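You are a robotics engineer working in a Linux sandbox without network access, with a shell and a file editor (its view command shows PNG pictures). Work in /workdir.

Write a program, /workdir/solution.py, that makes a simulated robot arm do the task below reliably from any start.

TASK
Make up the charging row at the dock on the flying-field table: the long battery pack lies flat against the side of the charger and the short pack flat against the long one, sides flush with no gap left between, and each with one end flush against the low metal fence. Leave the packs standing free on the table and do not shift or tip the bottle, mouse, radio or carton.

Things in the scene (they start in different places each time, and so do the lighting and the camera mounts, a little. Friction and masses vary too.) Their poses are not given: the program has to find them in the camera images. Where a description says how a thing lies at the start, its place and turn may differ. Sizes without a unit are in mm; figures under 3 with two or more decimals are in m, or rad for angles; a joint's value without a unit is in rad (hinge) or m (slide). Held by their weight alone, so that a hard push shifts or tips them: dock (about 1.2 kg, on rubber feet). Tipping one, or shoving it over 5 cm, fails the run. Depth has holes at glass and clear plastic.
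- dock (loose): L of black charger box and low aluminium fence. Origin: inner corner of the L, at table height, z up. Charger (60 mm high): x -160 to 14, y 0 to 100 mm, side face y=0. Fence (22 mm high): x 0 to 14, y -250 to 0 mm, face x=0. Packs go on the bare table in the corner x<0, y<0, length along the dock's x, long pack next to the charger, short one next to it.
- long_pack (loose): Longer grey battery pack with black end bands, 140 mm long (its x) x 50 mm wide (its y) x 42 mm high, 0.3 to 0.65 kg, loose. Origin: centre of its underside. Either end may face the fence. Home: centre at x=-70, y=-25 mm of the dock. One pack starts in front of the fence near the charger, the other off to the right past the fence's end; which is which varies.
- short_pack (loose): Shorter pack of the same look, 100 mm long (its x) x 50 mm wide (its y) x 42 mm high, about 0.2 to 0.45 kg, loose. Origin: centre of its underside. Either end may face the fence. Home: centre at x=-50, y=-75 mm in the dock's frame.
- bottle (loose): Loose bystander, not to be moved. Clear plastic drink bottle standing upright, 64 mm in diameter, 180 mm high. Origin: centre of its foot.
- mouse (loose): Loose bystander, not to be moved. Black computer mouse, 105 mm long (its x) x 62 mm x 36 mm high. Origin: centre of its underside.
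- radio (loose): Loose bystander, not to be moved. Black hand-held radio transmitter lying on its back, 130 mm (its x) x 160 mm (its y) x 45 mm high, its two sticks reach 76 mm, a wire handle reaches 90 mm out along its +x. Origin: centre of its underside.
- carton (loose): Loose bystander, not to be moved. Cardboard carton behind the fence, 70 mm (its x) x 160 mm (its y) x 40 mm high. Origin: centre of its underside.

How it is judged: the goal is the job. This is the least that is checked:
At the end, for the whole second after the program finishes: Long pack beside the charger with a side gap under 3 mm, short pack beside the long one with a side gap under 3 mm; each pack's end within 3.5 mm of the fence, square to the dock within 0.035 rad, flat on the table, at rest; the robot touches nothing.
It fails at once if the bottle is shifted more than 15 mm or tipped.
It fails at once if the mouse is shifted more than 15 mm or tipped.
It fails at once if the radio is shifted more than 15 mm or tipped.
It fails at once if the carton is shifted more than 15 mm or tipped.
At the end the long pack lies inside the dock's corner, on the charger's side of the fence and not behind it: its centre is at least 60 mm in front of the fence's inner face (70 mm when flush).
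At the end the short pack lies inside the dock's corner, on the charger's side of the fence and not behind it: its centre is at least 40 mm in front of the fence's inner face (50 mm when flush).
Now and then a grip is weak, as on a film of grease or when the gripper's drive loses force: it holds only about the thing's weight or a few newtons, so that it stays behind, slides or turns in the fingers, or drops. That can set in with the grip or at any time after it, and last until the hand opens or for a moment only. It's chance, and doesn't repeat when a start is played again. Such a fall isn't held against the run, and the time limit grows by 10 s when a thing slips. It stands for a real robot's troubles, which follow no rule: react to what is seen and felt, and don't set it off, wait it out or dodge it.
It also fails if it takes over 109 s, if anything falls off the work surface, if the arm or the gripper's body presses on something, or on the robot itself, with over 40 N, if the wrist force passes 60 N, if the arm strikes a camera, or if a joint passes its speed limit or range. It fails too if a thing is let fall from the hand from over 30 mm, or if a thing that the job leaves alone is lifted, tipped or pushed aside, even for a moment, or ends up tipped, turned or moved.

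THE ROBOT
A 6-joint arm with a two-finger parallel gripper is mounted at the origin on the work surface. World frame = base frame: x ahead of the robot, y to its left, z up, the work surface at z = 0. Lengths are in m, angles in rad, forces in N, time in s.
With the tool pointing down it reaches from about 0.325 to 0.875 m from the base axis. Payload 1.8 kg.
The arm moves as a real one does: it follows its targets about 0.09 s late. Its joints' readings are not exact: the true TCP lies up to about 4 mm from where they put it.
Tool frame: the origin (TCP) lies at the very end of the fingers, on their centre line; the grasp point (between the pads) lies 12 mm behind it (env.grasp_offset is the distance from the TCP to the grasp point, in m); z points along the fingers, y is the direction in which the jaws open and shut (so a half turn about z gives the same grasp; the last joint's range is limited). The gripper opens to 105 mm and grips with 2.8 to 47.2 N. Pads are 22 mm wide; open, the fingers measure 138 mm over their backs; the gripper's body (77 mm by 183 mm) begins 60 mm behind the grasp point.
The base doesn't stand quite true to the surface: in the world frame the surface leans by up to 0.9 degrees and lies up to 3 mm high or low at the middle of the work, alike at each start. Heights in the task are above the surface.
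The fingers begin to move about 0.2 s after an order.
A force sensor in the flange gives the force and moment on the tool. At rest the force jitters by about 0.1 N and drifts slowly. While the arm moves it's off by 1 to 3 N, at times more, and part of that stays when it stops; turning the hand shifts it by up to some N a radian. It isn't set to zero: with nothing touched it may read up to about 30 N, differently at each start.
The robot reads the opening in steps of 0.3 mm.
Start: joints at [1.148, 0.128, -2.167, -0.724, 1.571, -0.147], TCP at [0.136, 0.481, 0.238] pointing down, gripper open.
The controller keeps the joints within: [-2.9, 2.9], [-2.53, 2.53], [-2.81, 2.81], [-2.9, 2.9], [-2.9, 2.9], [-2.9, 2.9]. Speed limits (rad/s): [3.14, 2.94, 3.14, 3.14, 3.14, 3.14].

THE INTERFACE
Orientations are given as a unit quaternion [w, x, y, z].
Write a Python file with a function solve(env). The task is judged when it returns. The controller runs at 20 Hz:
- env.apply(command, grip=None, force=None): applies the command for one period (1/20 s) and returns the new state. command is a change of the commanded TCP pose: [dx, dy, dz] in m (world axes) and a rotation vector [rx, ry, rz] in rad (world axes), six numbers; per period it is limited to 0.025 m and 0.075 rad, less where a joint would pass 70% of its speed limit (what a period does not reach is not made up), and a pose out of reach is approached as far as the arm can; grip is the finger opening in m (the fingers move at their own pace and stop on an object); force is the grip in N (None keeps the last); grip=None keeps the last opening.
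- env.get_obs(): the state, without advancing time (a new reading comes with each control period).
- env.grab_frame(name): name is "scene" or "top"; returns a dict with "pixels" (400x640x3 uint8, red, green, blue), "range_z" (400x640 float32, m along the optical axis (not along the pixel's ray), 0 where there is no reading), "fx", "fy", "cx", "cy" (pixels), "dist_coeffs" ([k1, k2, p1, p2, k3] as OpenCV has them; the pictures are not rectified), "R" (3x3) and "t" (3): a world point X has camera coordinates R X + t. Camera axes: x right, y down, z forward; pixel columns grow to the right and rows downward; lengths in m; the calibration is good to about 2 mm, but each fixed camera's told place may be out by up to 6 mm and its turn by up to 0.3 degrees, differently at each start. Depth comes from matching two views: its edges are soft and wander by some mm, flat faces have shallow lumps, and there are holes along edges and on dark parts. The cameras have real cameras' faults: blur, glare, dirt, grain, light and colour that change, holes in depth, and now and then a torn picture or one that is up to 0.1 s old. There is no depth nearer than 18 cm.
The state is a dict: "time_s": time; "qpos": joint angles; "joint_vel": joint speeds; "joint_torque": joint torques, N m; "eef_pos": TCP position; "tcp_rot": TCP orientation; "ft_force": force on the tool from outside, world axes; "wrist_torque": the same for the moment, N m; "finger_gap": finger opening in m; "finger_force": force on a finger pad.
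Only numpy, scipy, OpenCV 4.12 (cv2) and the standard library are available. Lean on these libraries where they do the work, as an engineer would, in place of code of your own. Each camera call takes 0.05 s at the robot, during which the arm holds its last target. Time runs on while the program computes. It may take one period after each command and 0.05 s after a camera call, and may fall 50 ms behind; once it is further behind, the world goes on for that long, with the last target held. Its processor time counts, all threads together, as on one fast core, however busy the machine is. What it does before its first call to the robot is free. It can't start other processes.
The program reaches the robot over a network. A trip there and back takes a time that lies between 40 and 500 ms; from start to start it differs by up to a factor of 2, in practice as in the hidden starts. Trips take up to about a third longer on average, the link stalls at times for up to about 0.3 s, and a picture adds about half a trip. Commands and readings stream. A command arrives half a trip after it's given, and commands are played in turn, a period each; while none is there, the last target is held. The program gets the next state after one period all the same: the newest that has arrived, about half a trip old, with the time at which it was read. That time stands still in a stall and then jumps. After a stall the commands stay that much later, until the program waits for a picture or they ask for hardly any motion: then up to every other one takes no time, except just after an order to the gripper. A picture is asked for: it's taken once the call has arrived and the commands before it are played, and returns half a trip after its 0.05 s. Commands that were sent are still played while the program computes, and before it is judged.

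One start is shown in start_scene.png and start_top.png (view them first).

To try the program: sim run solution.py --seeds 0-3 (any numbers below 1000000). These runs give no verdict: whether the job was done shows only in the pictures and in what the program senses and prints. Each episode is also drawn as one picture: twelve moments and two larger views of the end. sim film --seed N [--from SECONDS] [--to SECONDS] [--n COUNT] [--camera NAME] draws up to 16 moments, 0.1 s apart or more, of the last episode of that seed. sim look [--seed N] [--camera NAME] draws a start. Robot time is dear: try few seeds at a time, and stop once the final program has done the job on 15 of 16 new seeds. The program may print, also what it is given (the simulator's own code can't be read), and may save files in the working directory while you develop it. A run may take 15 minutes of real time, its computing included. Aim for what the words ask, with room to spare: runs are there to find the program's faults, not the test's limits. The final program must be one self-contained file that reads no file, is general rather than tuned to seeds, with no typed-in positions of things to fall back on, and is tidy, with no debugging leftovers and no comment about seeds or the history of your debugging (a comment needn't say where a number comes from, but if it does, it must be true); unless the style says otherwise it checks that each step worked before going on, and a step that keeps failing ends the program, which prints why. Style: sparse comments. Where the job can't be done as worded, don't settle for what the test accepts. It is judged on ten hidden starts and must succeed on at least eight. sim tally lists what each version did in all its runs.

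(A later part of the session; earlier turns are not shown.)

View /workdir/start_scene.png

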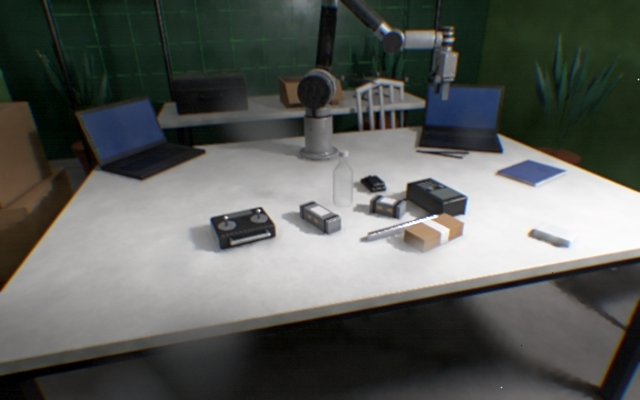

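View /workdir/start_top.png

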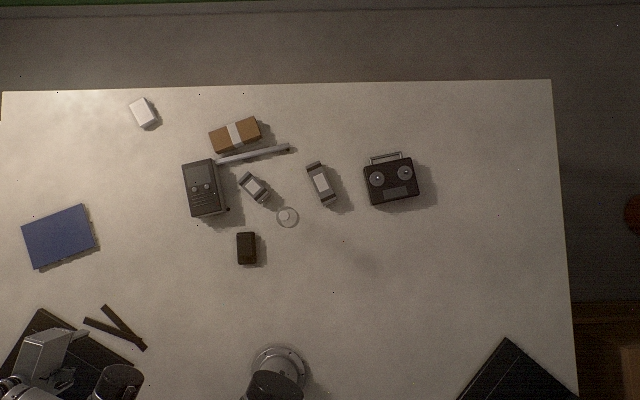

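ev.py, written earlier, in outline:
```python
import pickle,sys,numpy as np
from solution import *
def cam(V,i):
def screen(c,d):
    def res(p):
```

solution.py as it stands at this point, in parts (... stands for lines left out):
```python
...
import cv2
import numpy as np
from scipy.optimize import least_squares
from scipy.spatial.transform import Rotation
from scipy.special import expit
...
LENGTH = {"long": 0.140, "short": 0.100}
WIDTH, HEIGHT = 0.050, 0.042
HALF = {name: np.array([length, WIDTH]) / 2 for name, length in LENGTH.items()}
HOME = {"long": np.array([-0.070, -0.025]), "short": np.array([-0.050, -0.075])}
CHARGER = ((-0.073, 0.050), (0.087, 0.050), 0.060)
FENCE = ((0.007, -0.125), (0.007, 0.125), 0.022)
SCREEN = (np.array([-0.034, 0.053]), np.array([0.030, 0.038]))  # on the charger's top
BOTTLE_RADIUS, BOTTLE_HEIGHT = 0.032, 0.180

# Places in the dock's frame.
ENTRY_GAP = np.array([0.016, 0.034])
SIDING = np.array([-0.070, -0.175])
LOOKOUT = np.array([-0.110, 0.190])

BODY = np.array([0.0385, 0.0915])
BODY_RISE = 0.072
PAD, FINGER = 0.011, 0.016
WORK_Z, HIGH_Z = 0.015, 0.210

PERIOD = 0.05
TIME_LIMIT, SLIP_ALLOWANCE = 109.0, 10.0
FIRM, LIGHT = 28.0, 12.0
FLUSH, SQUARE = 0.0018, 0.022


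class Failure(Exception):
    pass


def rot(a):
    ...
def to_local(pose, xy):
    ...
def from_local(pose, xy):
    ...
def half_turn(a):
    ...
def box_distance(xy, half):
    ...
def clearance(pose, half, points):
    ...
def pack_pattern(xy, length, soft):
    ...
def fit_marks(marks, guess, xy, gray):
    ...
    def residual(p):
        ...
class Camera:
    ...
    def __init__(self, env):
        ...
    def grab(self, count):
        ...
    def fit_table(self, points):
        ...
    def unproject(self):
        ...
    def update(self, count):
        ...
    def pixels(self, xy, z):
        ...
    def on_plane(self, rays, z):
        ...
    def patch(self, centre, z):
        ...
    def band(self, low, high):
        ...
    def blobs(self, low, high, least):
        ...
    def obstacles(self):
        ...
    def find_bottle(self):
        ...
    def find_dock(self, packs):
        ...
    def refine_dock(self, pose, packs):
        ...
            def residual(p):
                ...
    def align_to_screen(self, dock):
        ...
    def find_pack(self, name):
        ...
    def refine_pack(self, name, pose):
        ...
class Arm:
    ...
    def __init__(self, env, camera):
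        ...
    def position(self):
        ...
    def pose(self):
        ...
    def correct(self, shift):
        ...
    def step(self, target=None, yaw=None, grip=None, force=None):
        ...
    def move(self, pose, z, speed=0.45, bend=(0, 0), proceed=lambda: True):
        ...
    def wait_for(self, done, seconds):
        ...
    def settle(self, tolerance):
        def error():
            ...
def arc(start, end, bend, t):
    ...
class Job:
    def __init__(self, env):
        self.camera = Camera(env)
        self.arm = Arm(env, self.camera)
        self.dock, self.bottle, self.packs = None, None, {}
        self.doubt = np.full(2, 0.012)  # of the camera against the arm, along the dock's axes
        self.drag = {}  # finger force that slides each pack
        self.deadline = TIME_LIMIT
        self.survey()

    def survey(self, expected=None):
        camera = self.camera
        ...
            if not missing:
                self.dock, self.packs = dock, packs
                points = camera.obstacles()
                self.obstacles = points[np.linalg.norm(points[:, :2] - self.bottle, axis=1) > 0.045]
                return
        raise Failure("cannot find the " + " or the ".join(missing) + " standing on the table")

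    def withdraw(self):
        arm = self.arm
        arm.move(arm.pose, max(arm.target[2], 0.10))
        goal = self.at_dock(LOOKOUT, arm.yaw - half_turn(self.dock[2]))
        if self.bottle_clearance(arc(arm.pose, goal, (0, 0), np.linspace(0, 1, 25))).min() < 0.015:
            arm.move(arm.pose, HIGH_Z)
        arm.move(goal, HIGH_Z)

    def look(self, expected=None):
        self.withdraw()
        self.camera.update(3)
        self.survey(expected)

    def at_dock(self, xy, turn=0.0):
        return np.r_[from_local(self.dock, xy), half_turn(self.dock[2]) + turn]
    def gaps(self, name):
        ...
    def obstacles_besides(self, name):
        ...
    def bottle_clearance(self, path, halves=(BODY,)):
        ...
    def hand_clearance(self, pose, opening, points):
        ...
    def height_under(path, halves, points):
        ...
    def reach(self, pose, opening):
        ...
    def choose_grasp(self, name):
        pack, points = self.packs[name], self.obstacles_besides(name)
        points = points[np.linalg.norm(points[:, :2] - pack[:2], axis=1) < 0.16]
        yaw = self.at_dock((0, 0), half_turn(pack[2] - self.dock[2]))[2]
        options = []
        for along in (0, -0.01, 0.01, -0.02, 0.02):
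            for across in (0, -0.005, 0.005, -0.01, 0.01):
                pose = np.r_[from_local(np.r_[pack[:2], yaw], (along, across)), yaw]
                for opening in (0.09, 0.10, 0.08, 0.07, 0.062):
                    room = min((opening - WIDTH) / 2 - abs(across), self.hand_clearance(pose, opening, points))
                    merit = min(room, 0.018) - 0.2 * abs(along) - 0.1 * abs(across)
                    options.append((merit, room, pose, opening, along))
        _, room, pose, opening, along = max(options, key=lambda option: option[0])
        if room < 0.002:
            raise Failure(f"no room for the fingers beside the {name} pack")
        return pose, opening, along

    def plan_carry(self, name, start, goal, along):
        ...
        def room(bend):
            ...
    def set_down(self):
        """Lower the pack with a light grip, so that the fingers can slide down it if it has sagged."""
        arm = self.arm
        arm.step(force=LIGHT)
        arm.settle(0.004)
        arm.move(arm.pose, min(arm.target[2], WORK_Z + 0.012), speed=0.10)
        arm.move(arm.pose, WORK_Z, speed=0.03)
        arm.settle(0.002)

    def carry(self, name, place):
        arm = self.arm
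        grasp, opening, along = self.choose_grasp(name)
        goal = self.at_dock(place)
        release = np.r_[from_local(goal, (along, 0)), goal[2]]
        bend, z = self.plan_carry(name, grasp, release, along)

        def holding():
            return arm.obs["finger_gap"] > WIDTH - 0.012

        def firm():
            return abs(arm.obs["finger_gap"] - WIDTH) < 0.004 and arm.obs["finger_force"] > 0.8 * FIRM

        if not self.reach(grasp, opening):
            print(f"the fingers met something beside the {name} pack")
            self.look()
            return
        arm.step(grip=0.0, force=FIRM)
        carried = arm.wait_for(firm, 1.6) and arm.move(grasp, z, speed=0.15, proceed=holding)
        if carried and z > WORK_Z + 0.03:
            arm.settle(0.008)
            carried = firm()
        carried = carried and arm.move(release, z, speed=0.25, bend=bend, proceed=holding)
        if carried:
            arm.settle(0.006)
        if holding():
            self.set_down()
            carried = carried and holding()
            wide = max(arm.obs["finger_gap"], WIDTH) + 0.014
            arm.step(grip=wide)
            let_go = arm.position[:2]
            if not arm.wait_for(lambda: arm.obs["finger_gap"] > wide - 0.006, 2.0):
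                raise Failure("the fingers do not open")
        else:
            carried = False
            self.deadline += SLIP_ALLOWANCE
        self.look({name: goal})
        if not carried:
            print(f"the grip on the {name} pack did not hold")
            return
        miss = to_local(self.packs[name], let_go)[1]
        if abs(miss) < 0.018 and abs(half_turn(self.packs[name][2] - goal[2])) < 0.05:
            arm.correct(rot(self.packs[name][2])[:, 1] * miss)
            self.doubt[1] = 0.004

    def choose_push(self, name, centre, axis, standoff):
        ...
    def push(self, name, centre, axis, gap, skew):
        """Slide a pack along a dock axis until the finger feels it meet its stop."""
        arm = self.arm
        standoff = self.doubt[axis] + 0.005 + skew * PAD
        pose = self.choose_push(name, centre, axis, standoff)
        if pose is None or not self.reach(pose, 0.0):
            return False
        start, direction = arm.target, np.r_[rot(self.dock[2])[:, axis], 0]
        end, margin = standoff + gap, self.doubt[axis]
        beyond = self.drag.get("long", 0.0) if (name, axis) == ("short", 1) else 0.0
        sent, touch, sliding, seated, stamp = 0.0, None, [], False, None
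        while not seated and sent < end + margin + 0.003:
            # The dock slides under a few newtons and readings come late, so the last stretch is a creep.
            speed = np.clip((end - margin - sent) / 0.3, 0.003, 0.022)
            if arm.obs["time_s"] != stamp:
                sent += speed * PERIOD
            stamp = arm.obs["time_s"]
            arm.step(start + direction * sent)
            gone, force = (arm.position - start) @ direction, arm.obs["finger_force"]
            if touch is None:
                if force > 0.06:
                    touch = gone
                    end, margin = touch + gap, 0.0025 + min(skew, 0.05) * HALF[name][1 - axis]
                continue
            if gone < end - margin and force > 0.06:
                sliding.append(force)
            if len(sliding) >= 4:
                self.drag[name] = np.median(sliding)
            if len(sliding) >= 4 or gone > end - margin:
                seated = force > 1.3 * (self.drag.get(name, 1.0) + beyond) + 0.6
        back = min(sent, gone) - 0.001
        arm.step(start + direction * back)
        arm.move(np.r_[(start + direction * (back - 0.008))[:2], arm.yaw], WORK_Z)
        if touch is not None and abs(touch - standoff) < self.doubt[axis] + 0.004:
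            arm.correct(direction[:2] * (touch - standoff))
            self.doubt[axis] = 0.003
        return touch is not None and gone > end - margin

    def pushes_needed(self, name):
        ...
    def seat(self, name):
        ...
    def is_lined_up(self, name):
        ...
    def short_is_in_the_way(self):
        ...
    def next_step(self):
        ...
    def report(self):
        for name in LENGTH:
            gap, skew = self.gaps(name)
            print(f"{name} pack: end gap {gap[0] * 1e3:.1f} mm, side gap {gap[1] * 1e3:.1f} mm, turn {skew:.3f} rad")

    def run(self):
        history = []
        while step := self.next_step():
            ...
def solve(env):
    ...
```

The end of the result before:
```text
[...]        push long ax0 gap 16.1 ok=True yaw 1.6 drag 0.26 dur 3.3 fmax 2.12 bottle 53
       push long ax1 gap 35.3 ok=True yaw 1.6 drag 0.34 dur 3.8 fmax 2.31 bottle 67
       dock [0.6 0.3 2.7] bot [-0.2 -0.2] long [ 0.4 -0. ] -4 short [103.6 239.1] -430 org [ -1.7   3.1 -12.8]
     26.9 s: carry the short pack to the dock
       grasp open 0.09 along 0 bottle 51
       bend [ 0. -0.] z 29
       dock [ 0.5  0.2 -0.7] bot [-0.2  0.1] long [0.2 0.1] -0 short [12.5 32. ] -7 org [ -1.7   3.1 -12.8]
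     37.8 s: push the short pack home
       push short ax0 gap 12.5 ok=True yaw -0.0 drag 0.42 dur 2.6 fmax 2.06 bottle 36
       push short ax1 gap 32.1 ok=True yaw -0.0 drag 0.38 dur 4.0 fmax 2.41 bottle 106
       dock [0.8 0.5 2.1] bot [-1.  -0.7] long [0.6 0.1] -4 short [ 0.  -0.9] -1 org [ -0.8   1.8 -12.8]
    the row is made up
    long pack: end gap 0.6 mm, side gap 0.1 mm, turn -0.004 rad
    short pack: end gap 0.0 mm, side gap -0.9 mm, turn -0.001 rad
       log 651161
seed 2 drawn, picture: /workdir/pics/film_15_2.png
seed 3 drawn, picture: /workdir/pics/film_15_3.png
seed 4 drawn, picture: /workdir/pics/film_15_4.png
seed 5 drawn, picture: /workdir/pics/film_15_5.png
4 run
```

```bash
cd /workdir; python3 ev.py 652207 648072 672201 651161 | grep -v array; python3 - <<'E'
import pickle,numpy as np,cv2
np.set_printoptions(precision=1,suppress=True,linewidth=200)
L,V=pickle.load(open('data/r652207.pkl','rb'))
for l in [l for l in L if 14.5<l[1]<18][::3]: print(l[0],round(l[1],2),l[2]*1e3,l[3]*1e3,l[4],round(l[6]*1e3,1),round(l[7],1))
L,V=pickle.load(open('data/r648072.pkl','rb'))
print([ (round(l[1],1),round(l[7],2)) for l in L if l[0]=='reach' and l[7]>0])
print(np.array([l[7] for l in L if l[0]=='push'])[-200:].round(2).tolist())
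for k in range(8):
    o,fr=pickle.load(open(f'data/c{k}.pkl','rb')); f=fr[1]
    v,u=np.mgrid[:400,:640];K=np.array([[f['fx'],0,f['cx']],[0,f['fy'],f['cy']],[0,0,1]])
    q=cv2.undistortPoints(np.stack([u,v],-1).reshape(-1,1,2).astype(float),K,f['dist_coeffs']).reshape(-1,2)
    P=((np.c_[q,np.ones(len(q))]*f['range_z'].reshape(-1,1))-f['t'])@f['R']-o['eef_pos']
    r=P[:,:2]@np.array([np.cos(1.148),np.sin(1.148)]); t=P[:,:2]@np.array([-np.sin(1.148),np.cos(1.148)])
    print([np.percentile(P[m,2],[0,100])*1e3 for a in (-.23,-.15,-.12) if (m:=(r>a)&(r<a+.03)&(abs(t)<.3)&(P[:,2]>.05)&(P[:,2]<.33)).sum()>5], np.percentile(P[(r>-.05)&(r<.05)&(abs(t)<.1)&(P[:,2]>-.05),2],0)*1e3)
E
```

View /workdir/pics/a.png

```text
carry 7.6 [547.9 -54.8  29. ] [537.2 -14.8  28.9] [-3.9  7.4 -2.4] 50.0 16.7
carry 7.78 [557.9 -82.4  29. ] [537.4 -23.6  32.5] [-4.8  8.6 -0.1] 50.0 16.7
carry 7.93 [562.4 -95.   29. ] [546.3 -49.7  33.6] [-4.1  9.  -2.9] 50.0 16.7
carry 8.06 [562.4 -95.   29. ] [554.2 -72.   33.8] [-3.6  6.7 -2.4] 50.0 16.7
carry 8.22 [562.4 -95.   29. ] [562.4 -94.1  33.6] [-3.6  7.1  0.5] 50.0 16.7
carry 8.38 [562.4 -95.   28. ] [562.7 -95.7  31.4] [-4.1  5.7 -0. ] 50.0 16.7
carry 8.53 [562.4 -95.   26.2] [562.6 -95.6  30.7] [-7.   7.   6.2] 50.0 12.0
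carry 8.68 [562.4 -95.   23. ] [562.8 -95.7  30.7] [-10.4   8.   18.2] 50.0 12.0
carry 8.83 [562.4 -95.   19. ] [563.8 -95.9  29.7] [-10.4   8.2  22.2] 50.0 12.0
carry 8.98 [562.4 -95.   15.8] [564.6 -96.   27.9] [-7.6  9.7 22.5] 50.0 12.0
carry 9.14 [562.4 -95.   15. ] [565.4 -96.   24.2] [-4.8  9.3 24.3] 50.0 12.0
carry 9.24 [562.4 -95.   15. ] [565.6 -96.1  21.7] [-3.8  9.5 23.5] 50.0 12.0
carry 9.43 [562.4 -95.   15. ] [565.6 -96.1  19.3] [-4.3  9.2 23.7] 50.0 12.0
carry 9.58 [562.4 -95.   15. ] [565.6 -96.1  19.3] [-4.4  8.8 23.5] 50.0 12.0
carry 9.72 [562.4 -95.   15. ] [565.6 -96.1  19.3] [-4.6  8.9 23.3] 50.0 12.0
carry 9.88 [562.4 -95.   15. ] [565.6 -96.1  19.3] [-4.5  8.8 23.6] 50.0 12.0
carry 10.02 [562.4 -95.   15. ] [565.6 -96.1  19.3] [-4.4  8.7 23.1] 50.0 12.0
carry 10.18 [562.4 -95.   15. ] [565.6 -96.1  19.3] [-4.4  8.9 23.3] 50.0 12.0
carry 43.26 [597.   92.9  29. ] [591.8  46.6  32.4] [-3.4 -3.2 -8.4] 50.0 28.0
carry 43.42 [597.7  98.6  29. ] [596.1  78.   33.3] [-1.7 -0.7 -9.5] 50.0 28.0
carry 43.57 [597.7  98.6  29. ] [597.9  96.8  31.9] [-3.4 -2.6 -7.8] 50.0 28.0
carry 43.73 [597.7  98.6  28. ] [597.7  99.6  30.3] [-3.5 -2.9 -8.1] 50.0 28.0
carry 43.8 [597.7  98.6  26.2] [597.7  99.6  30.2] [-3.1 -2.9 -8. ] 50.0 12.0
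carry 44.02 [597.7  98.6  23. ] [597.2  99.4  27.7] [-3.  -3.7 -8.2] 50.0 12.0
carry 44.17 [597.7  98.6  19. ] [596.5  99.4  26.3] [-3.5 -2.9 -8.9] 50.0 12.0
carry 44.31 [597.7  98.6  15.8] [596.8  99.4  25.2] [-4.2 -3.3 -8.1] 50.0 12.0
carry 44.47 [597.7  98.6  15. ] [597.7  99.5  21.6] [-3.7 -2.9 -8.2] 50.0 12.0
carry 44.61 [597.7  98.6  15. ] [597.7  99.5  17.9] [-5.7 -3.3 -3.9] 50.0 12.0
carry 44.77 [597.7  98.6  15. ] [599.8  99.6  17.8] [-7.1 -2.8  6.1] 50.0 12.0
carry 44.92 [597.7  98.6  15. ] [599.9  99.6  17.8] [-7.2 -2.7  5.8] 50.0 12.0
carry 45.07 [597.7  98.6  15. ] [599.9  99.6  17.8] [-7.2 -2.6  5.5] 50.0 12.0
carry 45.21 [597.7  98.6  15. ] [599.9  99.6  17.8] [-7.4 -2.5  5.6] 50.0 12.0
carry 45.38 [597.7  98.6  15. ] [599.9  99.6  17.8] [-7.1 -2.7  5.4] 50.0 12.0
carry 45.49 [597.7  98.6  15. ] [599.9  99.6  17.8] [-7.1 -2.5  5.5] 50.0 12.0
carry 45.65 [597.7  98.6  15. ] [599.9  99.6  17.8] [-7.5 -2.7  5.7] 50.0 12.0
carry 45.79 [597.7  98.6  15. ] [599.9  99.6  17.8] [-7.2 -2.7  5.6] 50.0 12.0
reach 14.53 [ 587.4 -159.9   93.1] [576.3 -99.2 106. ] [ 2.  -2.1  0.2] 90.0 0.0
reach 14.68 [ 587.9 -164.3   92.2] [ 580.7 -136.5   97.7] [ 1.4 -3.7 -0.1] 90.0 0.0
reach 14.83 [ 587.9 -164.3   92.2] [ 584.9 -159.    93.5] [ 1.1 -4.1  0.5] 90.0 0.0
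reach 14.93 [ 587.9 -164.3   90.6] [ 586.5 -164.1   92.4] [ 1.5 -3.3  0. ] 90.0 0.0
reach 14.93 [ 587.9 -164.3   83.5] [ 586.5 -164.1   92.4] [ 1.5 -3.3  0. ] 90.0 0.0
reach 15.27 [ 587.9 -164.3   72.2] [ 587.6 -164.4   93. ] [ 1.7 -3.   0.3] 90.0 0.0
reach 15.44 [ 587.9 -164.3   58.4] [ 588.3 -164.6   92.7] [ 1.6 -3.9 -0. ] 90.0 0.0
reach 15.59 [ 587.9 -164.3   44. ] [ 589.  -164.8   85.9] [ 1.5 -2.6  0.6] 90.0 0.0
reach 15.74 [ 587.9 -164.3   30.9] [ 589.2 -164.8   73.7] [ 3.1 -2.8  0.4] 90.0 0.0
reach 15.89 [ 587.9 -164.3   20.7] [ 589.1 -164.7   59.4] [ 2.5 -3.6  0. ] 90.0 0.0
reach 16.01 [ 587.9 -164.3   15.4] [ 588.5 -164.3   47.7] [ 2.1 -3.4 -0.4] 90.0 0.0
reach 16.16 [ 587.9 -164.3   15. ] [ 587.1 -163.7   33.2] [ 2.3 -2.5 -0.1] 90.0 0.0
reach 16.3 [ 587.9 -164.3   15. ] [ 586.  -163.2   22. ] [ 2.2 -3.2  1.1] 90.0 0.0
reach 16.48 [ 587.9 -164.3   15. ] [ 587.2 -163.6   15.5] [ 1.7 -3.   0.4] 90.0 0.0
carry 16.62 [ 587.9 -164.3   15. ] [ 587.7 -163.8   15.2] [ 1.6 -2.6  0.2] 90.0 0.0
carry 16.75 [ 587.9 -164.3   15. ] [ 587.8 -163.9   15.3] [ 1.4 -2.8 -0. ] 90.0 0.0
carry 16.93 [ 587.9 -164.3   15. ] [ 587.9 -163.9   15.3] [ 1.2 -2.3 -0.1] 89.4 0.0
carry 17.09 [ 587.9 -164.3   15. ] [ 587.9 -163.9   15.3] [ 1.4 -2.3  0. ] 63.2 0.0
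carry 17.23 [ 587.9 -164.3   15. ] [ 587.9 -163.8   15.3] [ 1.6 -2.3 -0.1] 50.0 28.0
carry 17.39 [ 587.9 -164.3   22.8] [ 587.9 -163.8   15.3] [ 1.2 -2.1  0.1] 50.0 19.5
carry 17.53 [ 587.9 -164.3   41.3] [ 587.9 -163.8   15.3] [ 1.4 -2.3  0.2] 50.0 17.4
carry 17.68 [ 587.9 -164.3   63.4] [ 588.7 -164.1   20.3] [ 3.  -1.6 -1.6] 50.0 17.4
carry 17.82 [ 587.9 -164.3   81.9] [ 591.7 -165.5   40.7] [ 0.9 -1.3 -1.3] 38.2 0.0
withdraw 17.98 [ 587.9 -164.3   90.9] [ 594.  -166.6   66.4] [ 2.7 -2.5 -0.2] 2.4 0.0
[(35.5, 2.96), (35.5, 2.97), (35.6, 2.43), (35.7, 2.49), (35.7, 0.51), (61.5, 2.41), (61.6, 2.11), (61.6, 2.11)]
[0.39, 0.41, 0.42, 0.43, 0.44, 0.44, 0.44, 0.72, 0.72, 0.72, 0.69, 0.65, 0.65, 0.65, 0.7, 0.62, 0.61, 0.6, 0.57, 0.55, 0.55, 0.44, 0.41, 0.36, 0.37, 0.38, 0.38, 0.37, 0.37, 0.37, 0.37, 0.37, 0.39, 0.37, 0.38, 0.37, 0.37, 0.37, 0.38, 0.39, 0.4, 0.4, 0.4, 0.41, 0.6, 0.67, 0.66, 0.71, 0.81, 0.7, 0.69, 0.69, 1.49, 1.93, 2.04, 2.63, 3.12, 3.32, 0.0, 0.0, 0.0, 0.0, 0.0, 0.0, 0.0, 0.0, 0.0, 0.0, 0.0, 0.0, 0.0, 0.67, 0.49, 0.54, 0.53, 0.48, 0.42, 0.33, 0.33, 0.33, 0.32, 0.33, 0.33, 0.31, 0.3, 0.29, 0.28, 0.29, 0.31, 0.31, 0.33, 0.32, 0.32, 0.32, 0.32, 0.32, 0.32, 0.32, 0.32, 0.32, 0.32, 0.32, 0.32, 0.32, 0.55, 0.54, 0.55, 0.55, 0.0, 0.57, 0.54, 0.52, 0.49, 0.46, 0.42, 0.88, 1.45, 2.12, 2.46, 2.49, 2.52, 2.59, 0.0, 0.0, 0.0, 0.0, 0.0, 0.0, 0.0, 0.0, 0.0, 0.0, 0.0, 0.0, 0.0, 0.0, 0.0, 1.34, 0.58, 0.38, 0.38, 0.37, 0.36, 0.35, 0.35, 0.35, 0.36, 0.35, 0.35, 0.39, 0.36, 0.36, 0.36, 0.35, 0.35, 0.35, 0.35, 0.35, 0.35, 0.35, 0.34, 0.34, 0.26, 0.4, 0.36, 0.36, 0.36, 0.36, 0.35, 0.35, 0.35, 0.35, 0.35, 0.35, 0.35, 0.35, 0.35, 0.35, 0.35, 0.36, 0.35, 0.36, 0.49, 0.58, 0.58, 0.6, 0.61, 0.63, 0.63, 1.02, 1.04, 1.06, 1.07, 1.44, 1.89, 2.41, 2.75, 3.26, 3.6, 3.61]
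[array([178.1, 261.4]), array([181.9, 235.9]), array([184.4, 232.9])] -7.256305285449543
[array([181.9, 263.1]), array([195.5, 240.7]), array([197. , 240.5])] -3.3850881790690455
[array([194.2, 277.8]), array([202.2, 256.5]), array([205.8, 257.9])] 9.679687776208867
[array([178.2, 259.3]), array([188. , 237.6]), array([173.4, 235.4])] -6.73947263893962
[array([178.8, 269.4]), array([172.3, 243.1]), array([173.1, 243.2])] -9.950739759659294
[array([183.6, 263.5]), array([189.5, 242.3]), array([184.2, 241.9])] -7.2983587437780715
[array([181.9, 271.4]), array([196.7, 246. ]), array([198.6, 247.7])] 1.351544727884263
[array([195.5, 274.8]), array([193.8, 246.2]), array([192.8, 246. ])] -8.081305379337184
```

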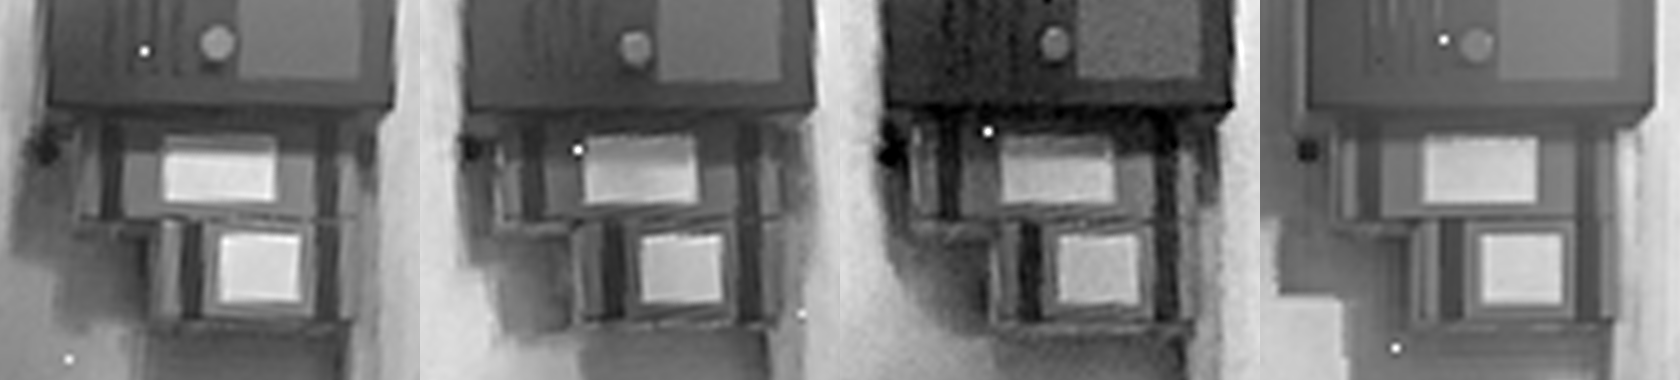

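```bash
cd /workdir; python3 - <<'E'
s=open('solution.py').read()
def rep(a,b):
    global s
    assert s.count(a)==1,a
    s=s.replace(a,b)
rep("        for along in (0, -0.01, 0.01, -0.02, 0.02):\n","        furthest = round((HALF[name][0] - 0.02) / 0.01)\n        for along in np.arange(-furthest, furthest + 1) * 0.01:\n")
rep("merit = min(room, 0.018) - 0.2 * abs(along) - 0.1 * abs(across)","merit = min(room, 0.018) - 0.2 * abs(along) - 0.1 * abs(across) - (room < 0.002)")
rep("< 0.16]","< 0.18]")
rep('''        arm.move(np.r_[(start + direction * (back - 0.008))[:2], arm.yaw], WORK_Z)
''','''        arm.move(np.r_[(start + direction * (back - 0.008))[:2], arm.yaw], WORK_Z)
        arm.wait_for(lambda: arm.obs["finger_force"] < TOUCH, 1.0)
''')
rep("if force > 0.06:","if force > TOUCH:")
rep("and force > 0.06:","and force > TOUCH:")
rep("FIRM, LIGHT = 28.0, 12.0\n","FIRM, LIGHT, TOUCH = 28.0, 12.0, 0.06  # finger forces\n")
rep("FLUSH, SQUARE = 0.0018, 0.022\n","FLUSH, SQUARE = 0.0018, 0.022  # largest gap and turn left alone\n")
rep("BODY = np.array([0.0385, 0.0915])\nBODY_RISE = 0.072\nPAD, FINGER = 0.011, 0.016\n","BODY = np.array([0.0385, 0.0915])  # half size\nBODY_RISE = 0.072\nPAD, FINGER = 0.011, 0.016  # a finger's half width and its thickness\n")
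rep("        self.survey()\n\n","        self.survey()\n        self.first_dock = self.dock\n\n")
rep('''turn {skew:.3f} rad")
''','''turn {skew:.3f} rad")
        print(f"dock shifted {np.linalg.norm(self.dock[:2] - self.first_dock[:2]) * 1e3:.1f} mm")
        if (bottle := self.camera.find_bottle()) is not None:
            print(f"bottle shifted {np.linalg.norm(bottle - self.bottle) * 1e3:.1f} mm")
''')
rep('''        if carried:
            arm.settle(0.006)
        if holding():''','''        if carried:
            arm.settle(0.004)
        if holding():''')
rep('''        arm.step(force=LIGHT)
        arm.settle(0.004)
''','''        arm.step(force=LIGHT)
        arm.wait_for(lambda: arm.obs["finger_force"] < LIGHT + 2, 0.8)
''')
rep('''        miss = to_local(''','''        # The jaws centred the pack, which shows the camera's error across it.
        miss = to_local(''')
rep('''    def withdraw(self):
        arm''','''    def look(self, expected=None):
        arm''')
rep('''        arm.move(goal, HIGH_Z)

    def look(self, expected=None):
        self.withdraw()
''','''        arm.move(goal, HIGH_Z)
''')
open('solution.py','w').write(s)
E
sed -i "s/'withdraw'/'look'/" dev_tail.py; sed -n '/^class Job/,$p' solution.py; cat solution.py dev_tail.py > dev.py; sim run dev.py --seeds 10-13 | grep -v -e grasp -e bend
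```

```text
class Job:
    def __init__(self, env):
        self.camera = Camera(env)
        self.arm = Arm(env, self.camera)
        self.dock, self.bottle, self.packs = None, None, {}
        self.doubt = np.full(2, 0.012)  # of the camera against the arm, along the dock's axes
        self.drag = {}  # finger force that slides each pack
        self.deadline = TIME_LIMIT
        self.survey()
        self.first_dock = self.dock

    def survey(self, expected=None):
        camera = self.camera
        guesses = {**self.packs, **(expected or {})}
        for attempt in range(3):
            if attempt:
                camera.update(5)
            packs = {}
            for name in LENGTH:
                pose = camera.refine_pack(name, guesses[name]) if name in guesses else None
                pose = camera.find_pack(name) if pose is None else pose
                if pose is not None:
                    packs[name] = pose
            dock = None if self.dock is None else camera.refine_dock(self.dock, packs)
            dock = camera.find_dock(packs) if dock is None else dock
            if self.bottle is None:
                self.bottle = camera.find_bottle()
            missing = [f"{name} pack" for name in LENGTH if name not in packs]
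            missing += ["dock"] * (dock is None) + ["bottle"] * (self.bottle is None)
            if not missing:
                self.dock, self.packs = dock, packs
                points = camera.obstacles()
                self.obstacles = points[np.linalg.norm(points[:, :2] - self.bottle, axis=1) > 0.045]
                return
        raise Failure("cannot find the " + " or the ".join(missing) + " standing on the table")

    def look(self, expected=None):
        arm = self.arm
        arm.move(arm.pose, max(arm.target[2], 0.10))
        goal = self.at_dock(LOOKOUT, arm.yaw - half_turn(self.dock[2]))
        if self.bottle_clearance(arc(arm.pose, goal, (0, 0), np.linspace(0, 1, 25))).min() < 0.015:
            arm.move(arm.pose, HIGH_Z)
        arm.move(goal, HIGH_Z)
        self.camera.update(3)
        self.survey(expected)

    def at_dock(self, xy, turn=0.0):
        return np.r_[from_local(self.dock, xy), half_turn(self.dock[2]) + turn]

    def gaps(self, name):
        """The gap at the pack's end, the gap at its side, and its turn from square."""
        centre = to_local(self.dock, self.packs[name][:2])
        gap = HOME[name] - centre
        if name == "short":
            gap[1] = to_local(self.dock, self.packs["long"][:2])[1] - WIDTH - centre[1]
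        return gap, half_turn(self.packs[name][2] - self.dock[2])

    def obstacles_besides(self, name):
        return self.obstacles[box_distance(to_local(self.packs[name], self.obstacles[:, :2]), HALF[name]) > 0.009]

    def bottle_clearance(self, path, halves=(BODY,)):
        bottle = self.bottle[None]
        return np.array([min(clearance(pose, half, bottle) for half in halves) for pose in path]) - BOTTLE_RADIUS

    def hand_clearance(self, pose, opening, points):
        fingers = [np.r_[from_local(pose, (0, side * (opening + FINGER) / 2)), pose[2]] for side in (-1, 1)]
        return min(*(clearance(finger, (PAD, FINGER / 2), points) for finger in fingers),
                   clearance(pose, BODY, points[points[:, 2] > WORK_Z + BODY_RISE - 0.008]),
                   self.bottle_clearance([pose])[0])

    @staticmethod
    def height_under(path, halves, points):
        under = [box_distance(to_local(pose, points[:, :2]), half) < 0.007 for pose in path for half in halves]
        return np.max(points[np.any(under, axis=0), 2], initial=0.0)

    def reach(self, pose, opening):
        """Bring the empty hand over `pose`, then straight down to working height."""
        arm = self.arm
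        path = arc(arm.pose, pose, (0, 0), np.linspace(0, 1, 25))
        fingers = (PAD + 0.01, max(opening, arm.obs["finger_gap"]) / 2 + FINGER + 0.01)
        z = max(self.height_under(path, [fingers], self.obstacles), HEIGHT) + 0.025
        if self.bottle_clearance(path).min() < 0.015:
            z = HIGH_Z
        if arm.target[2] < z:
            arm.move(arm.pose, z)
        arm.step(grip=opening, force=LIGHT)
        arm.move(pose, max(z, min(arm.target[2], 0.085)))
        if arm.target[2] > 0.10:
            arm.move(pose, 0.075)
        arm.settle(0.004)
        clear = arm.move(pose, WORK_Z, speed=0.10, proceed=lambda: arm.obs["finger_force"] < 3)
        if clear:
            arm.settle(0.002)
        return clear

    def choose_grasp(self, name):
        pack, points = self.packs[name], self.obstacles_besides(name)
        points = points[np.linalg.norm(points[:, :2] - pack[:2], axis=1) < 0.18]
        yaw = self.at_dock((0, 0), half_turn(pack[2] - self.dock[2]))[2]
        options = []
        furthest = round((HALF[name][0] - 0.02) / 0.01)
        for along in np.arange(-furthest, furthest + 1) * 0.01:
            for across in (0, -0.005, 0.005, -0.01, 0.01):
                pose = np.r_[from_local(np.r_[pack[:2], yaw], (along, across)), yaw]
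                for opening in (0.09, 0.10, 0.08, 0.07, 0.062):
                    room = min((opening - WIDTH) / 2 - abs(across), self.hand_clearance(pose, opening, points))
                    merit = min(room, 0.018) - 0.2 * abs(along) - 0.1 * abs(across) - (room < 0.002)
                    options.append((merit, room, pose, opening, along))
        _, room, pose, opening, along = max(options, key=lambda option: option[0])
        if room < 0.002:
            raise Failure(f"no room for the fingers beside the {name} pack")
        return pose, opening, along

    def plan_carry(self, name, start, goal, along):
        """Bend the path away from the bottle and keep it as low as the things beneath allow."""
        halves = (HALF[name] + (abs(along), 0), (PAD, WIDTH / 2 + FINGER))
        points, t = self.obstacles_besides(name), np.linspace(0, 1, 15)
        if self.height_under([goal], halves, points) > 0.03:
            raise Failure(f"the place for the {name} pack is not free")

        def room(bend):
            return self.bottle_clearance(arc(start, goal, bend, t), (BODY, halves[0]))

        away = (start[:2] + goal[:2]) / 2 - self.bottle
        bends = [away / np.linalg.norm(away) * size for size in np.arange(6) * 0.01]
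        bend = min(bends, key=lambda b: np.mean(np.maximum(0.03 - room(b), 0)) + 0.03 * np.linalg.norm(b))
        if room(bend)[1:-1].min() < 0.003:
            return bend, WORK_Z + HIGH_Z
        top = self.height_under(arc(start, goal, bend, t), halves, points)
        return bend, WORK_Z + top + (0.026 if top > 0.03 else 0.014)

    def set_down(self):
        """Lower the pack with a light grip, so that the fingers can slide down it if it has sagged."""
        arm = self.arm
        arm.step(force=LIGHT)
        arm.wait_for(lambda: arm.obs["finger_force"] < LIGHT + 2, 0.8)
        arm.move(arm.pose, min(arm.target[2], WORK_Z + 0.012), speed=0.10)
        arm.move(arm.pose, WORK_Z, speed=0.03)
        arm.settle(0.002)

    def carry(self, name, place):
        arm = self.arm
        grasp, opening, along = self.choose_grasp(name)
        goal = self.at_dock(place)
        release = np.r_[from_local(goal, (along, 0)), goal[2]]
        bend, z = self.plan_carry(name, grasp, release, along)

        def holding():
            return arm.obs["finger_gap"] > WIDTH - 0.012

        def firm():
            return abs(arm.obs["finger_gap"] - WIDTH) < 0.004 and arm.obs["finger_force"] > 0.8 * FIRM

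        if not self.reach(grasp, opening):
            print(f"the fingers met something beside the {name} pack")
            self.look()
            return
        arm.step(grip=0.0, force=FIRM)
        carried = arm.wait_for(firm, 1.6) and arm.move(grasp, z, speed=0.15, proceed=holding)
        if carried and z > WORK_Z + 0.03:
            arm.settle(0.008)
            carried = firm()
        carried = carried and arm.move(release, z, speed=0.25, bend=bend, proceed=holding)
        if carried:
            arm.settle(0.004)
        if holding():
            self.set_down()
            carried = carried and holding()
            wide = max(arm.obs["finger_gap"], WIDTH) + 0.014
            arm.step(grip=wide)
            let_go = arm.position[:2]
            if not arm.wait_for(lambda: arm.obs["finger_gap"] > wide - 0.006, 2.0):
                raise Failure("the fingers do not open")
        else:
            carried = False
            self.deadline += SLIP_ALLOWANCE
        self.look({name: goal})
        if not carried:
            print(f"the grip on the {name} pack did not hold")
            return
        # The jaws centred the pack, which shows the camera's error across it.
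        miss = to_local(self.packs[name], let_go)[1]
        if abs(miss) < 0.018 and abs(half_turn(self.packs[name][2] - goal[2])) < 0.05:
            arm.correct(rot(self.packs[name][2])[:, 1] * miss)
            self.doubt[1] = 0.004

    def choose_push(self, name, centre, axis, standoff):
        """Stand the shut fingers behind the pack, turning the hand if the bottle is in its way."""
        points = self.obstacles_besides(name)
        options = []
        for quarter in (0, 1):
            spot = centre.copy()
            spot[axis] -= HALF[name][axis] + (PAD, FINGER)[axis ^ quarter] + standoff
            pose = self.at_dock(spot, quarter * np.pi / 2)
            room = min(self.hand_clearance(pose, 0.0, points) + 0.008, self.bottle_clearance([pose])[0])
            options.append((min(room, 0.02) - 0.002 * abs(pose[2] - self.arm.yaw), room, pose))
        _, room, pose = max(options, key=lambda option: option[0])
        return pose if room > 0.006 else None

    def push(self, name, centre, axis, gap, skew):
        """Slide a pack along a dock axis until the finger feels it meet its stop."""
        arm = self.arm
        standoff = self.doubt[axis] + 0.005 + skew * PAD
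        pose = self.choose_push(name, centre, axis, standoff)
        if pose is None or not self.reach(pose, 0.0):
            return False
        start, direction = arm.target, np.r_[rot(self.dock[2])[:, axis], 0]
        end, margin = standoff + gap, self.doubt[axis]
        beyond = self.drag.get("long", 0.0) if (name, axis) == ("short", 1) else 0.0
        sent, touch, sliding, seated, stamp = 0.0, None, [], False, None
        while not seated and sent < end + margin + 0.003:
            # The dock slides under a few newtons and readings come late, so the last stretch is a creep.
            speed = np.clip((end - margin - sent) / 0.3, 0.003, 0.022)
            if arm.obs["time_s"] != stamp:
                sent += speed * PERIOD
            stamp = arm.obs["time_s"]
            arm.step(start + direction * sent)
            gone, force = (arm.position - start) @ direction, arm.obs["finger_force"]
            if touch is None:
                if force > TOUCH:
                    touch = gone
                    end, margin = touch + gap, 0.0025 + min(skew, 0.05) * HALF[name][1 - axis]
                continue
            if gone < end - margin and force > TOUCH:
                sliding.append(force)
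            if len(sliding) >= 4:
                self.drag[name] = np.median(sliding)
            if len(sliding) >= 4 or gone > end - margin:
                seated = force > 1.3 * (self.drag.get(name, 1.0) + beyond) + 0.6
        back = min(sent, gone) - 0.001
        arm.step(start + direction * back)
        arm.move(np.r_[(start + direction * (back - 0.008))[:2], arm.yaw], WORK_Z)
        arm.wait_for(lambda: arm.obs["finger_force"] < TOUCH, 1.0)
        if touch is not None and abs(touch - standoff) < self.doubt[axis] + 0.004:
            arm.correct(direction[:2] * (touch - standoff))
            self.doubt[axis] = 0.003
        return touch is not None and gone > end - margin

    def pushes_needed(self, name):
        """The distance to push along each axis. Once the short pack is in, it pushes the long one's side."""
        gap, _ = self.gaps(name)
        loose = {other: self.gaps(other)[0][1] > FLUSH or abs(self.gaps(other)[1]) > SQUARE for other in LENGTH}
        pushes = {0: gap[0]} if gap[0] > FLUSH else {}
        if name == "long" and loose["long"] and not self.short_is_in_the_way():
            pushes[1] = gap[1]
        if name == "short" and any(loose.values()):
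            pushes[1] = gap[1] + self.gaps("long")[0][1]
        return pushes

    def seat(self, name):
        """Fence first: only then does the long pack's tail clear the charger's foot."""
        gap, skew = self.gaps(name)
        centre = to_local(self.dock, self.packs[name][:2])
        for axis, distance in self.pushes_needed(name).items():
            aside = np.clip(0.004 - gap[1], 0, 0.004) if axis == 0 else 0
            if not self.push(name, centre - (0, aside), axis, distance, abs(skew)):
                print(f"the push did not bring the {name} pack to its stop")
                break
            centre[axis] += distance
        self.look({name: self.at_dock(centre)})

    def is_lined_up(self, name):
        gap, skew = self.gaps(name)
        return np.all(gap > -0.004) and np.all(gap < ENTRY_GAP + 0.018) and abs(skew) < 0.15

    def short_is_in_the_way(self):
        outline = from_local(self.packs["short"], HALF["short"] * [(1, 1), (1, -1), (-1, 1), (-1, -1)])
        x, y = to_local(self.dock, outline).T
        return y.max() > SIDING[1] + 0.04 and y.min() < 0 and x.max() > -0.20 and x.min() < 0

    def next_step(self):
        """What to do next, the seconds it needs, and how; None when the row is made up."""
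        if self.short_is_in_the_way() and not all(self.is_lined_up(name) for name in LENGTH):
            if not self.is_lined_up("long") or max(self.gaps("long")[0]) > FLUSH:
                return "move the short pack aside", 12, lambda: self.carry("short", SIDING)
        for name in LENGTH:
            if not self.is_lined_up(name):
                return f"carry the {name} pack to the dock", 12, lambda: self.carry(name, HOME[name] - ENTRY_GAP)
            if pushes := self.pushes_needed(name):
                return f"push the {name} pack home", 4 + 6.5 * len(pushes), lambda: self.seat(name)
        return None

    def report(self):
        for name in LENGTH:
            gap, skew = self.gaps(name)
            print(f"{name} pack: end gap {gap[0] * 1e3:.1f} mm, side gap {gap[1] * 1e3:.1f} mm, turn {skew:.3f} rad")
        print(f"dock shifted {np.linalg.norm(self.dock[:2] - self.first_dock[:2]) * 1e3:.1f} mm")
        if (bottle := self.camera.find_bottle()) is not None:
            print(f"bottle shifted {np.linalg.norm(bottle - self.bottle) * 1e3:.1f} mm")

    def run(self):
        history = []
        while step := self.next_step():
            title, seconds, action = step
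            now = self.arm.obs["time_s"]
            if history.count(title) >= 4:
                raise Failure(f"keeps failing to {title}")
            if now + seconds > self.deadline:
                raise Failure(f"no time left to {title}")
            print(f"{now:5.1f} s: {title}")
            history.append(title)
            action()


def solve(env):
    job = None
    try:
        job = Job(env)
        job.run()
        print("the row is made up")
    except Failure as failure:
        print("stopped:", failure)
    if job:
        job.report()
seed 10: ran (69.42 s, 1.23 s of it while the program computed)
  peaks (forces smoothed over 0.04 s; joint_speed as a share of its limit): {'wrist_N': 22.55, 'joint_speed': 0.55}
  printed:
       bottle [-230.5 -184.6]
       dock [0. 0. 0.] bot [0. 0.] long [ 58.1 290.6] 300 short [  58.5 -261.1] -265 org [ 0.   0.  -8.3]
      1.3 s: move the short pack aside
       dock [-0.1 -0.1 -2.4] bot [-0.2 -0.6] long [ 57.3 290.9] 303 short [  20.1 -189.3] -7 org [ 0.   0.  -8.3]
     11.4 s: carry the long pack to the dock
       dock [-0.1 -0.  -1.3] bot [0.5 0. ] long [11.  33.5] -5 short [20.4 68. ] -7 org [ 0.2  2.4 -8.3]
     25.2 s: push the long pack home
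       push long ax0 gap 11.0 ok=True yaw 1.6 drag 0.61 dur 4.1 fmax 3.16 bottle 56
       push long ax1 gap 33.5 ok=True yaw 1.6 drag 0.69 dur 4.1 fmax 2.77 bottle 71
       dock [0.4 0.4 1.2] bot [ 0.2 -0.2] long [ 0.7 -1.5] 5 short [ 21.4 103.4] -9 org [-1.   3.  -8.3]
     42.5 s: carry the short pack to the dock
       dock [0.4 0.3 1.7] bot [ 0.4 -0.3] long [ 0.8 -1.5] 3 short [15.1 33.6] -7 org [-1.   3.  -8.3]
     52.2 s: push the short pack home
       push short ax0 gap 15.1 ok=True yaw -0.0 drag 0.23 dur 2.9 fmax 2.15 bottle 40
       push short ax1 gap 32.1 ok=True yaw -0.0 drag 0.31 dur 3.7 fmax 2.95 bottle 111
       dock [0.6 0.6 0.8] bot [ 0.3 -0.2] long [ 1.  -1.5] 10 short [0.6 0.2] -11 org [-0.1  4.7 -8.3]
    the row is made up
    long pack: end gap 1.0 mm, side gap -1.5 mm, turn 0.010 rad
    short pack: end gap 0.6 mm, side gap 0.2 mm, turn -0.011 rad
    dock shifted 0.8 mm
    bottle shifted 0.3 mm
       log 573017
seed 11: ran (59.08 s, 1.03 s of it while the program computed)
  peaks (forces smoothed over 0.04 s; joint_speed as a share of its limit): {'wrist_N': 6.07, 'joint_speed': 0.33}
  printed:
       bottle [-243.8 -209.7]
       dock [0. 0. 0.] bot [0. 0.] long [45.3 55.9] -338 short [ 44.4 203.5] 8 org [ 0.   0.  -7.8]
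      1.6 s: carry the long pack to the dock
       dock [-0.3 -0.1 -2.7] bot [ 0.2 -0. ] long [16.9 36.8] 6 short [ 43.5 222.8] 13 org [ 0.   0.  -7.8]
     11.7 s: push the long pack home
       push long ax0 gap 16.9 ok=True yaw -0.0 drag 0.41 dur 5.0 fmax 2.43 bottle 41
       push long ax1 gap 36.8 ok=True yaw -0.0 drag 0.42 dur 4.3 fmax 2.52 bottle 110
       dock [0.7 0.3 3.4] bot [-0.8 -0.1] long [ 0.4 -0.1] -2 short [ 46.1 259.6] 5 org [ 5.8  3.3 -7.8]
     29.6 s: carry the short pack to the dock
       dock [ 0.4  0.2 -1. ] bot [0.1 0.4] long [0.2 0.2] 1 short [14.6 32.3] 15 org [ 5.8  3.3 -7.8]
     40.3 s: push the short pack home
       push short ax0 gap 14.6 ok=True yaw 0.0 drag 0.43 dur 3.2 fmax 2.13 bottle 54
       push short ax1 gap 32.4 ok=True yaw 0.0 drag 0.29 dur 4.6 fmax 2.76 bottle 123
       dock [0.8 1.  2.7] bot [-0.   0.2] long [ 0.3 -0. ] -3 short [-0.1 -1.1] -7 org [ 6.2  3.5 -7.8]
    the row is made up
    long pack: end gap 0.3 mm, side gap -0.0 mm, turn -0.003 rad
    short pack: end gap -0.1 mm, side gap -1.1 mm, turn -0.007 rad
    dock shifted 1.2 mm
    bottle shifted 0.2 mm
       log 705071
seed 12: ran (64.36 s, 1.07 s of it while the program computed)
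  peaks (forces smoothed over 0.04 s; joint_speed as a share of its limit): {'wrist_N': 9.25, 'joint_speed': 0.32}
  printed:
       bottle [-243.  -202.3]
       dock [0. 0. 0.] bot [0. 0.] long [ 25.  298.7] -339 short [  61.3 -270.3] 76 org [  0.    0.  -16.5]
      1.2 s: move the short pack aside
       dock [0.  0.  0.2] bot [0.  0.2] long [ 25.1 298.7] -339 short [  20.4 -200.2] 4 org [  0.    0.  -16.5]
     11.0 s: carry the long pack to the dock
       dock [-0.2 -0.1 -2.4] bot [-0.1  0.2] long [14.3 34.4] -5 short [19.7 64.1] 8 org [ -0.1  -2.2 -16.5]
     22.7 s: push the long pack home
       push long ax0 gap 14.3 ok=True yaw 0.0 drag 0.37 dur 3.8 fmax 3.38 bottle 36
       push long ax1 gap 34.4 ok=True yaw 0.0 drag 0.40 dur 3.8 fmax 2.77 bottle 106
       dock [ 0.2 -0.1 -2.2] bot [ 0.3 -0.2] long [-0.   0.8] 2 short [20.1 97.8] 8 org [ -2.8  -0.4 -16.6]
     38.3 s: carry the short pack to the dock
       dock [0.4 0.  3. ] bot [ 0.  -0.1] long [0.4 0.6] -4 short [16.4 32.1] -11 org [ -2.8  -0.4 -16.6]
     47.4 s: push the short pack home
       push short ax0 gap 16.4 ok=True yaw 0.0 drag 0.69 dur 3.0 fmax 2.41 bottle 53
       push short ax1 gap 32.8 ok=True yaw 0.0 drag 0.44 dur 3.4 fmax 3.30 bottle 124
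       dock [0.6 0.2 2.6] bot [-0.4 -0.1] long [0.6 0.8] 1 short [-0.  -0.9] 6 org [ -2.5   1.1 -16.6]
    the row is made up
    long pack: end gap 0.6 mm, side gap 0.8 mm, turn 0.001 rad
    short pack: end gap -0.0 mm, side gap -0.9 mm, turn 0.006 rad
    dock shifted 0.7 mm
    bottle shifted 0.4 mm
       log 691125
seed 13: ran (71.09 s, 1.07 s of it while the program computed)
  peaks (forces smoothed over 0.04 s; joint_speed as a share of its limit): {'wrist_N': 7.32, 'joint_speed': 0.5}
  printed:
       bottle [-239.  -187.5]
       dock [0. 0. 0.] bot [0. 0.] long [ 27.3 290.4] -454 short [  67.2 -284.2] 501 org [ 0.   0.  -8.8]
      1.8 s: move the short pack aside
       dock [-0.2  0.1  3.1] bot [-0.3 -0.1] long [ 28.1 290.2] -455 short [  20.3 -191.8] -1 org [ 0.   0.  -8.8]
     11.9 s: carry the long pack to the dock
       dock [ 0.  -0.2  1.4] bot [-0.5 -0.2] long [14.1 33.3] -5 short [20.3 64.9] -7 org [-0.  -1.2 -8.8]
     25.0 s: push the long pack home
       push long ax0 gap 14.1 ok=True yaw 1.6 drag 0.35 dur 3.1 fmax 2.58 bottle 58
       push long ax1 gap 33.3 ok=True yaw 1.6 drag 0.33 dur 4.0 fmax 2.67 bottle 78
       dock [ 0.5 -0.1  1.1] bot [0.3 0.3] long [ 0.7 -0.3] -10 short [20.8 98.6] -3 org [-5.  -0.2 -8.9]
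     41.7 s: carry the short pack to the dock
       dock [ 0.1 -0.4 -6.1] bot [-0.1  0.6] long [ 0.  -0.2] -2 short [14.8 32.6] -1 org [-5.  -0.2 -8.9]
     52.2 s: push the short pack home
       push short ax0 gap 14.8 ok=True yaw 0.0 drag 0.28 dur 3.0 fmax 2.58 bottle 47
       push short ax1 gap 32.4 ok=True yaw 0.0 drag 0.30 dur 4.2 fmax 3.42 bottle 117
       dock [0.8 0.2 0.5] bot [-0.3  0.5] long [ 0.9 -0.2] -8 short [0.8 0.1] -3 org [-4.9 -1.  -8.9]
    the row is made up
    long pack: end gap 0.9 mm, side gap -0.2 mm, turn -0.008 rad
    short pack: end gap 0.8 mm, side gap 0.1 mm, turn -0.003 rad
    dock shifted 0.8 mm
    bottle shifted 0.5 mm
       log 550243
seed 10 drawn, picture: /workdir/pics/film_19_10.png
seed 11 drawn, picture: /workdir/pics/film_19_11.png
seed 12 drawn, picture: /workdir/pics/film_19_12.png
seed 13 drawn, picture: /workdir/pics/film_19_13.png
4 run
```

```bash
cd /workdir; python3 - <<'E'
s=open('solution.py').read()
a='''        self.survey(expected)
'''
assert s.count(a)==1
s=s.replace(a,a+"        arm.step()\n")
open('solution.py','w').write(s)
E
cat > t1.py <<'E'

_run=Job.run
def _r(j):
    if np.linalg.norm(to_local(j.dock,j.packs['long'][:2]))<.2:
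        _run(j); j.report(); pn=j.pushes_needed
        j.pushes_needed=lambda n:{0:j.gaps(n)[0][0]}; j.seat('long')
        j.pushes_needed=lambda n:{0:j.gaps(n)[0][0],1:j.gaps(n)[0][1]+j.gaps('long')[0][1]}; j.seat('short'); j.pushes_needed=pn
    else:
        j.carry('short',SIDING); j.height_under=lambda *a:0.; j.carry('long',np.array([-.100,-.175-.05-.026])); del j.height_under
        ob=j.obstacles; ext=ob[box_distance(to_local(j.packs['short'],ob[:,:2]),HALF['short'])<0].copy(); ext[:,:2]-=rot(j.dock[2])[:,1]*.02; j.obstacles=np.r_[ob,ext]
    _run(j)
Job.run=_r
E
cat solution.py t1.py dev_tail.py > dev.py; sim run dev.py --seeds 11-12
python3 - <<'E'
import glob,solution
from ev import *
R={1:[],2:[],3:[]}
ls=solution.least_squares
def fm(marks,guess,xy,gray):
    def residual(p):
        basis = np.column_stack([*marks(p), xy, np.ones(len(xy))])
        return basis @ np.linalg.lstsq(basis, gray, rcond=None)[0] - gray
    fit=ls(residual,guess,loss="soft_l1",f_scale=6,x_scale=[.002,.002,.04][:len(guess)],max_nfev=25)
    R[len(guess)].append(np.mean(abs(fit.fun))/np.mean(abs(gray-gray.mean()))); return fit.x
solution.fit_marks=fm
bad=0
for f in glob.glob('data/r*.pkl'):
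    L,V=pickle.load(open(f,'rb'))
    for i,v in enumerate(V):
        c=cam(V,i); P={n:c.find_pack(n) for n in LENGTH}; d=c.find_dock(P)
        R[1].append(max([np.linalg.norm(P[n][:2]-v[3][n][:2]) for n in P]+[np.linalg.norm(d[:2]-v[2][:2])])*1e3); bad+=c.find_bottle() is None
for k in R: print(k,len(R[k]),np.percentile(R[k],[50,90,100]).round(2).tolist())
print(bad)
E
```

```text
seed 11: ran (80.55 s, 1.07 s of it while the program computed)
  peaks (forces smoothed over 0.04 s; joint_speed as a share of its limit): {'wrist_N': 8.1, 'joint_speed': 0.33}
  printed:
       bottle [-243.8 -209.7]
       dock [0. 0. 0.] bot [0. 0.] long [45.3 55.9] -338 short [ 44.4 203.5] 8 org [ 0.   0.  -7.8]
      1.6 s: carry the long pack to the dock
       grasp open 0.09 along 0.0 bottle 51
       bend [0. 0.] z 29
       dock [-0.   0.1  2.1] bot [-0.1  0.3] long [17.4 36.6] 0 short [ 45.2 222.7] 6 org [ 0.   0.  -7.8]
     12.8 s: push the long pack home
       push long ax0 gap 17.4 ok=True yaw 0.0 drag 0.44 dur 4.7 fmax 2.50 bottle 40
       push long ax1 gap 36.6 ok=True yaw 0.0 drag 0.34 dur 4.5 fmax 2.31 bottle 111
       dock [0.8 0.3 2.6] bot [-0.2  0.1] long [0.4 0.1] -6 short [ 46.  259.3] 2 org [ 5.7  2.3 -7.7]
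     30.5 s: carry the short pack to the dock
       grasp open 0.09 along 0.0 bottle 83
       bend [ 0. -0.] z 29
       dock [0.5 0.2 0.4] bot [-0.   0.4] long [0.  0.2] -0 short [14.6 33.4] 22 org [ 5.7  2.3 -7.7]
     41.4 s: push the short pack home
       push short ax0 gap 14.6 ok=True yaw -0.0 drag 0.43 dur 3.2 fmax 2.01 bottle 54
       push short ax1 gap 33.5 ok=True yaw -0.0 drag 0.28 dur 4.4 fmax 3.06 bottle 124
       dock [0.8 0.9 1.6] bot [0.1 0.3] long [ 0.6 -0. ] 1 short [-0.1 -1.1] -3 org [ 6.4  4.4 -7.8]
    long pack: end gap 0.6 mm, side gap -0.0 mm, turn 0.001 rad
    short pack: end gap -0.1 mm, side gap -1.1 mm, turn -0.003 rad
    dock shifted 1.2 mm
    bottle shifted 0.3 mm
       push long ax0 gap 0.6 ok=True yaw 0.0 drag 0.34 dur 2.4 fmax 2.95 bottle 69
       dock [1.5 0.9 1.7] bot [ 0.  -0.1] long [-0.4  0.4] -19 short [ 0.7 -1.4] -1 org [ 5.9  4.4 -7.8]
       push short ax0 gap 0.7 ok=True yaw 0.0 drag 0.28 dur 2.7 fmax 2.53 bottle 64
       push short ax1 gap -1.0 ok=True yaw 0.0 drag 0.28 dur 2.4 fmax 2.90 bottle 125
       dock [1.9 1.1 4.7] bot [-0.3  0.1] long [0.3 0.2] -14 short [-0.2 -1.5] 7 org [ 6.   2.9 -7.8]
    the row is made up
    long pack: end gap 0.3 mm, side gap 0.2 mm, turn -0.014 rad
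    short pack: end gap -0.2 mm, side gap -1.5 mm, turn 0.007 rad
    dock shifted 2.2 mm
    bottle shifted 0.3 mm
       log 705071
seed 12: ran (23.29 s, 0.76 s of it while the program computed)
  peaks (forces smoothed over 0.04 s; joint_speed as a share of its limit): {'wrist_N': 4.97, 'joint_speed': 0.32}
  printed:
       bottle [-243.  -202.3]
       dock [0. 0. 0.] bot [0. 0.] long [ 25.  298.7] -339 short [  61.3 -270.3] 76 org [  0.    0.  -16.5]
       grasp open 0.09 along 0.0 bottle 68
       bend [0. 0.] z 29
       dock [0.1 0.1 2.6] bot [-0.4 -0.6] long [ 25.9 298.6] -342 short [  20.9 -200.3] 0 org [  0.    0.  -16.5]
       grasp open 0.09 along 0.0 bottle 110
       bend [ 0. -0.] z 29
       dock [-0.1 -0.1 -2.3] bot [ 0.  -0.3] long [ 28.6 227.6] 6 short [  19.7 -129.2] 6 org [ -0.1  -2.5 -16.5]
     21.9 s: carry the long pack to the dock
       grasp open 0.09 along -0.05 bottle 23
    stopped: the place for the long pack is not free
    long pack: end gap 28.6 mm, side gap 227.6 mm, turn 0.006 rad
    short pack: end gap 19.7 mm, side gap -129.2 mm, turn 0.006 rad
    dock shifted 0.2 mm
    bottle shifted 0.3 mm
       log 691125
seed 11 drawn, picture: /workdir/pics/film_21_11.png
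seed 12 drawn, picture: /workdir/pics/film_21_12.png
2 run
1 58 [0.01, 1.1, 2.13]
2 58 [0.27, 0.33, 0.44]
3 232 [0.19, 0.39, 0.49]
0
```

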